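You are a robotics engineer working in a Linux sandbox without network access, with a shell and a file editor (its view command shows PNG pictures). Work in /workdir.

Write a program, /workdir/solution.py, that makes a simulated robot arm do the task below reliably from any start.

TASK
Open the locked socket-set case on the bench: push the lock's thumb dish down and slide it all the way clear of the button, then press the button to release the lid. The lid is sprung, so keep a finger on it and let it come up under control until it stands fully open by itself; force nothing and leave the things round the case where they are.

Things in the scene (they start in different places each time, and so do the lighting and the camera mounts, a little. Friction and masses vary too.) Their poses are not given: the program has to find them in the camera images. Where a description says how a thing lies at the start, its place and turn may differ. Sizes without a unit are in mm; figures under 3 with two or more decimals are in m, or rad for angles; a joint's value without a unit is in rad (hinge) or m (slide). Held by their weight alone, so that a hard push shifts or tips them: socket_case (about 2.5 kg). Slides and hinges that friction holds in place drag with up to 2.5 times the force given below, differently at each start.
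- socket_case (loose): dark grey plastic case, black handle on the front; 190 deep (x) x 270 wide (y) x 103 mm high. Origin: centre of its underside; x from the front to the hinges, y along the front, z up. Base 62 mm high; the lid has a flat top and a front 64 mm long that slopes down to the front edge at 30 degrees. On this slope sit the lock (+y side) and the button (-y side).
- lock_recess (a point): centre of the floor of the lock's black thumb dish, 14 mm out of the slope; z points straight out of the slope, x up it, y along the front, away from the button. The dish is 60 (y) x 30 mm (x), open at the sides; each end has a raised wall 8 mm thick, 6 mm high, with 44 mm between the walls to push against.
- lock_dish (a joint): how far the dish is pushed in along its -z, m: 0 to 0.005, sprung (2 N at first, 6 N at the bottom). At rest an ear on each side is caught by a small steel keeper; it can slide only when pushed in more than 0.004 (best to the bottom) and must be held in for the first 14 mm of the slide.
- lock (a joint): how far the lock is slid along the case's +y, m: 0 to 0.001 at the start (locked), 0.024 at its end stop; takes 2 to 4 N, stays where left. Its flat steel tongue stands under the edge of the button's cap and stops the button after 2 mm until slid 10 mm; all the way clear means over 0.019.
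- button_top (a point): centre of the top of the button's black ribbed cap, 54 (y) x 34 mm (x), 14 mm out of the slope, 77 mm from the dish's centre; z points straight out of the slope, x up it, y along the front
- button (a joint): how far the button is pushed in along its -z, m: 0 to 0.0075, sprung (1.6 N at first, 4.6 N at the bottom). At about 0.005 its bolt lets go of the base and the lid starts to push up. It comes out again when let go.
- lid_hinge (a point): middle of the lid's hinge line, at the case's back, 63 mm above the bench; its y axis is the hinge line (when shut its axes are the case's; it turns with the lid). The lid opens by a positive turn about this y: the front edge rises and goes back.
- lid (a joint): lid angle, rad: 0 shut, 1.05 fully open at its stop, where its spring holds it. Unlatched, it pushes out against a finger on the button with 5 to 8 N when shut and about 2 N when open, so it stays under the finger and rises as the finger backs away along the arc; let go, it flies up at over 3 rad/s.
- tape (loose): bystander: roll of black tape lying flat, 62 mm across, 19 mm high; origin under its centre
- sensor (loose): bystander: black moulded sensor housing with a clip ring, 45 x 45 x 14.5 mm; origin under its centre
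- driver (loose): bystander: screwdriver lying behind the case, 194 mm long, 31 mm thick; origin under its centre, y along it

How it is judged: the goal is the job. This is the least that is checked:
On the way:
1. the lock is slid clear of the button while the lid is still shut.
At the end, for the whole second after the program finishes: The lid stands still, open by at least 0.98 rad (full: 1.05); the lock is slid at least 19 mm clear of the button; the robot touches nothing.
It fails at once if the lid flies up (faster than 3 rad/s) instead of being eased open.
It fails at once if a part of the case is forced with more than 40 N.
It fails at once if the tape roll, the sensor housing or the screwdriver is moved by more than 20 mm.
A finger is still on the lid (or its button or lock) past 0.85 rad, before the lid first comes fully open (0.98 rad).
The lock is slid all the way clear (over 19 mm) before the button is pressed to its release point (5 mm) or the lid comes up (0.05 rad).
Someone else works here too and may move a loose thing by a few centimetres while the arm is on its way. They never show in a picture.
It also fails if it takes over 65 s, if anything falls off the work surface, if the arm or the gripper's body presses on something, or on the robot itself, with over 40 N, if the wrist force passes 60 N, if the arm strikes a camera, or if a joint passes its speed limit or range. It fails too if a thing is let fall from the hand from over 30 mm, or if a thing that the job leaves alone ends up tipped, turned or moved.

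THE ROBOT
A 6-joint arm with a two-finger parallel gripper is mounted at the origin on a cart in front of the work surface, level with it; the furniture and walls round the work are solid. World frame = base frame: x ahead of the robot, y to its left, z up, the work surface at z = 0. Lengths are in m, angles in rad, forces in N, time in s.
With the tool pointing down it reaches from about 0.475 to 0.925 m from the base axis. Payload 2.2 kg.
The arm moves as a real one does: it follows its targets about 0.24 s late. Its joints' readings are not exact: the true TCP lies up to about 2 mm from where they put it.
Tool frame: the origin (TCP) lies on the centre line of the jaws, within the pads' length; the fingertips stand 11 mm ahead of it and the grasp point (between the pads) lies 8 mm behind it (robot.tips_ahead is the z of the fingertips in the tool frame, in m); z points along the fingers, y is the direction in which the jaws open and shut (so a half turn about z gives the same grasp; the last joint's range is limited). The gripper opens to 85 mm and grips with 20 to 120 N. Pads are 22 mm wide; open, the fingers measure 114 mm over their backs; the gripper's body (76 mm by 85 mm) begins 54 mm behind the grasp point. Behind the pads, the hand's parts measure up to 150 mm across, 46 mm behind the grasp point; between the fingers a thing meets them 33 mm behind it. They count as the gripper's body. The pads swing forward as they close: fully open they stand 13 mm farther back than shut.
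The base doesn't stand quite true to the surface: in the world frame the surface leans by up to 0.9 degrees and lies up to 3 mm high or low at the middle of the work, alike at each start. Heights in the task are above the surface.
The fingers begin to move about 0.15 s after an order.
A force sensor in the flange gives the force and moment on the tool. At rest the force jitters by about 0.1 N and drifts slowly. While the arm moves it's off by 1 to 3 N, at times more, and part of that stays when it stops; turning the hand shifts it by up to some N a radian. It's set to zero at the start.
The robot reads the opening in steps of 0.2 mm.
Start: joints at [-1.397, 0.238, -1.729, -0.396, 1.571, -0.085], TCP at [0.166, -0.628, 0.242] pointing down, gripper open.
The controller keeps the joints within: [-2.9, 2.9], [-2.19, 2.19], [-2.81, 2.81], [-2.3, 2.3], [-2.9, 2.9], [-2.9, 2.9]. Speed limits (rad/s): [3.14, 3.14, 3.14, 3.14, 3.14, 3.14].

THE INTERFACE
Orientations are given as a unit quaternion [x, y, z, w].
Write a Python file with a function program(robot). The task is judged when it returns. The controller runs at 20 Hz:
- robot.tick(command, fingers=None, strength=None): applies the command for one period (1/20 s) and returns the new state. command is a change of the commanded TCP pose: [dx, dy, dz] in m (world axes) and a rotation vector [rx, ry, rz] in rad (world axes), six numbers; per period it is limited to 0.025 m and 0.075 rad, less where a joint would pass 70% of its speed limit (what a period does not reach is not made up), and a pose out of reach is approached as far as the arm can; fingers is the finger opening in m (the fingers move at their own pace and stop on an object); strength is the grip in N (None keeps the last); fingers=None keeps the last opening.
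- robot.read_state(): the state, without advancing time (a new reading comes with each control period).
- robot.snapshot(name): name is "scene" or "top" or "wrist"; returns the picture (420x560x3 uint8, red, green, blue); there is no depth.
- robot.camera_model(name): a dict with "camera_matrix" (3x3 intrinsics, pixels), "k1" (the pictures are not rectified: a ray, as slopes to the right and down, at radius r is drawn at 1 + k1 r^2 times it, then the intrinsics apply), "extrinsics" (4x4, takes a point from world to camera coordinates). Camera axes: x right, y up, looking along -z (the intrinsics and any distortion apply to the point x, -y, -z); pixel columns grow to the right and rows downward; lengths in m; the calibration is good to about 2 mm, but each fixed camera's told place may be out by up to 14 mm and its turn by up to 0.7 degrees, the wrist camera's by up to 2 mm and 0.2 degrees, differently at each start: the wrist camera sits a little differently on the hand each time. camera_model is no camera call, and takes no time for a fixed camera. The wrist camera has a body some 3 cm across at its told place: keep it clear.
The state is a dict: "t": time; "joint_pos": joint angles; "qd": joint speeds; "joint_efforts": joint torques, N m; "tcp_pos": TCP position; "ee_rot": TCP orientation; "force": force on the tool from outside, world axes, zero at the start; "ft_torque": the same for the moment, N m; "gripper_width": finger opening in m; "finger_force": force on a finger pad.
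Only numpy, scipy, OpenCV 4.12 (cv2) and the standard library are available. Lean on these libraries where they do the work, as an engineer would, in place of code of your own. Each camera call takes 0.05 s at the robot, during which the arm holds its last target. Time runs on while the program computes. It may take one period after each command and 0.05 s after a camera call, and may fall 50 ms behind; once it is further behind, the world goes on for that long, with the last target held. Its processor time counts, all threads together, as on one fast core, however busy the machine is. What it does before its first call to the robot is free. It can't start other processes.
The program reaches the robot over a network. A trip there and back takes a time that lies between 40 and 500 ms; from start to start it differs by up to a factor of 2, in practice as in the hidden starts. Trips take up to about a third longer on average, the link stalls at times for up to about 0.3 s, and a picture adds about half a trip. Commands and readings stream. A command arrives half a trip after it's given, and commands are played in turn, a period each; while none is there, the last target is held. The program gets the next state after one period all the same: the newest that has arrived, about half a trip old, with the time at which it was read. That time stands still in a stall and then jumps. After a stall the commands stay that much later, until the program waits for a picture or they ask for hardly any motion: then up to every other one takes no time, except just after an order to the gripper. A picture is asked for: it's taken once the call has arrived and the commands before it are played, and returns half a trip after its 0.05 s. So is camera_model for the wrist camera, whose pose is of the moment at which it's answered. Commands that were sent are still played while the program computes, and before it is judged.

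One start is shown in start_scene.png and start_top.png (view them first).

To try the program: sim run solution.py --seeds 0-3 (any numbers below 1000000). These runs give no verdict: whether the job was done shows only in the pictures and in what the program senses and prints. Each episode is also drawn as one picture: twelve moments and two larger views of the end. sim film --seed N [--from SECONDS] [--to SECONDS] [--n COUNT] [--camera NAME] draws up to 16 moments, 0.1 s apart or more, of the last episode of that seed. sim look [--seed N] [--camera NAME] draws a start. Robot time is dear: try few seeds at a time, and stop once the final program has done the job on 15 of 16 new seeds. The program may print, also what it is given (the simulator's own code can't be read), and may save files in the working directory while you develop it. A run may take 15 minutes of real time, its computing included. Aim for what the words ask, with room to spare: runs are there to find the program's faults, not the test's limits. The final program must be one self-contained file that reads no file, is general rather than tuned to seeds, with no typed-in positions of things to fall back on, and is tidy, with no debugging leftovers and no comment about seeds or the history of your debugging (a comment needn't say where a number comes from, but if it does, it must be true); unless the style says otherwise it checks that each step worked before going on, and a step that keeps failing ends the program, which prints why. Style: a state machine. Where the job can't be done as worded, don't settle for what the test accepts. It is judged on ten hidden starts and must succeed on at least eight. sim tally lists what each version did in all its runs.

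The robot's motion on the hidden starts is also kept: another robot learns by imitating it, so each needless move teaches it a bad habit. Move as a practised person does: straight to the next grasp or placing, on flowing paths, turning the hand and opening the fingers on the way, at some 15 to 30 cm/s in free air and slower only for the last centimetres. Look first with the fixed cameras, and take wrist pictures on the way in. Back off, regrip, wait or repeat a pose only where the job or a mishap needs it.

View /workdir/start_scene.png

View /workdir/start_top.png

```bash
cd /workdir; ls -la; sim --help; sim run --help; sim look --help; sim film --help; python3 -V; nproc
```

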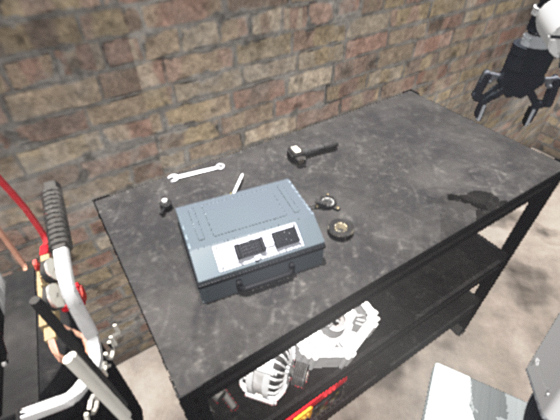

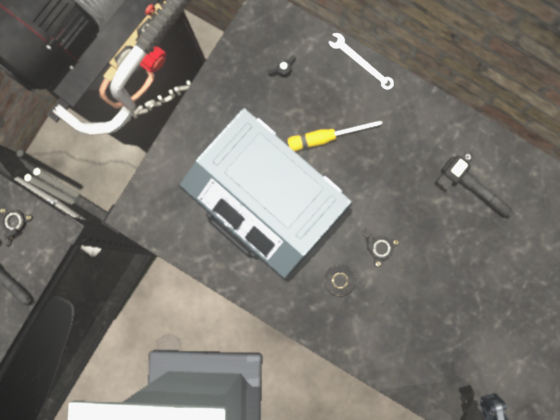

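```text
total 660
drwxr-xr-x  3 agent agent   4096 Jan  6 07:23 .
drwxr-xr-x 23 root  root    4096 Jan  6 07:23 ..
drwxr-xr-x  2 agent agent   4096 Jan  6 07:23 pics
-rw-r--r--  1 agent agent 383785 Jan  1  1970 start_scene.png
-rw-r--r--  1 agent agent 275570 Jan  1  1970 start_top.png
usage: sim [-h] {run,look,film,tally} ...

positional arguments:
  {run,look,film,tally}

options:
  -h, --help            show this help message and exit
usage: sim run [-h] [--seeds SEEDS] [--film] program

positional arguments:
  program

options:
  -h, --help     show this help message and exit
  --seeds SEEDS
  --film
usage: sim look [-h] [--seed SEED] [--camera CAMERA]

options:
  -h, --help       show this help message and exit
  --seed SEED
  --camera CAMERA
usage: sim film [-h] [--seed SEED] [--from START] [--to STOP] [--n N]
                [--camera CAMERA]

options:
  -h, --help       show this help message and exit
  --seed SEED
  --from START
  --to STOP
  --n N
  --camera CAMERA
Python 3.13.15
4
```

```bash
cd /workdir; for s in 0 1 2 3 4 5; do sim look --seed $s; done; ls pics; sim tally; python3 -c "import cv2,scipy,numpy;print(cv2.__version__,scipy.__version__,numpy.__version__)"; python3 -c "import matplotlib"
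```

```text
picture: /workdir/pics/look_1.png
picture: /workdir/pics/look_2.png
picture: /workdir/pics/look_3.png
picture: /workdir/pics/look_4.png
picture: /workdir/pics/look_5.png
picture: /workdir/pics/look_6.png
look_1.png
look_2.png
look_3.png
look_4.png
look_5.png
look_6.png
no runs yet
4.12.0 1.16.1 2.3.5
Traceback (most recent call last):
  File "<string>", line 1, in <module>
    import matplotlib
ModuleNotFoundError: No module named 'matplotlib'
```

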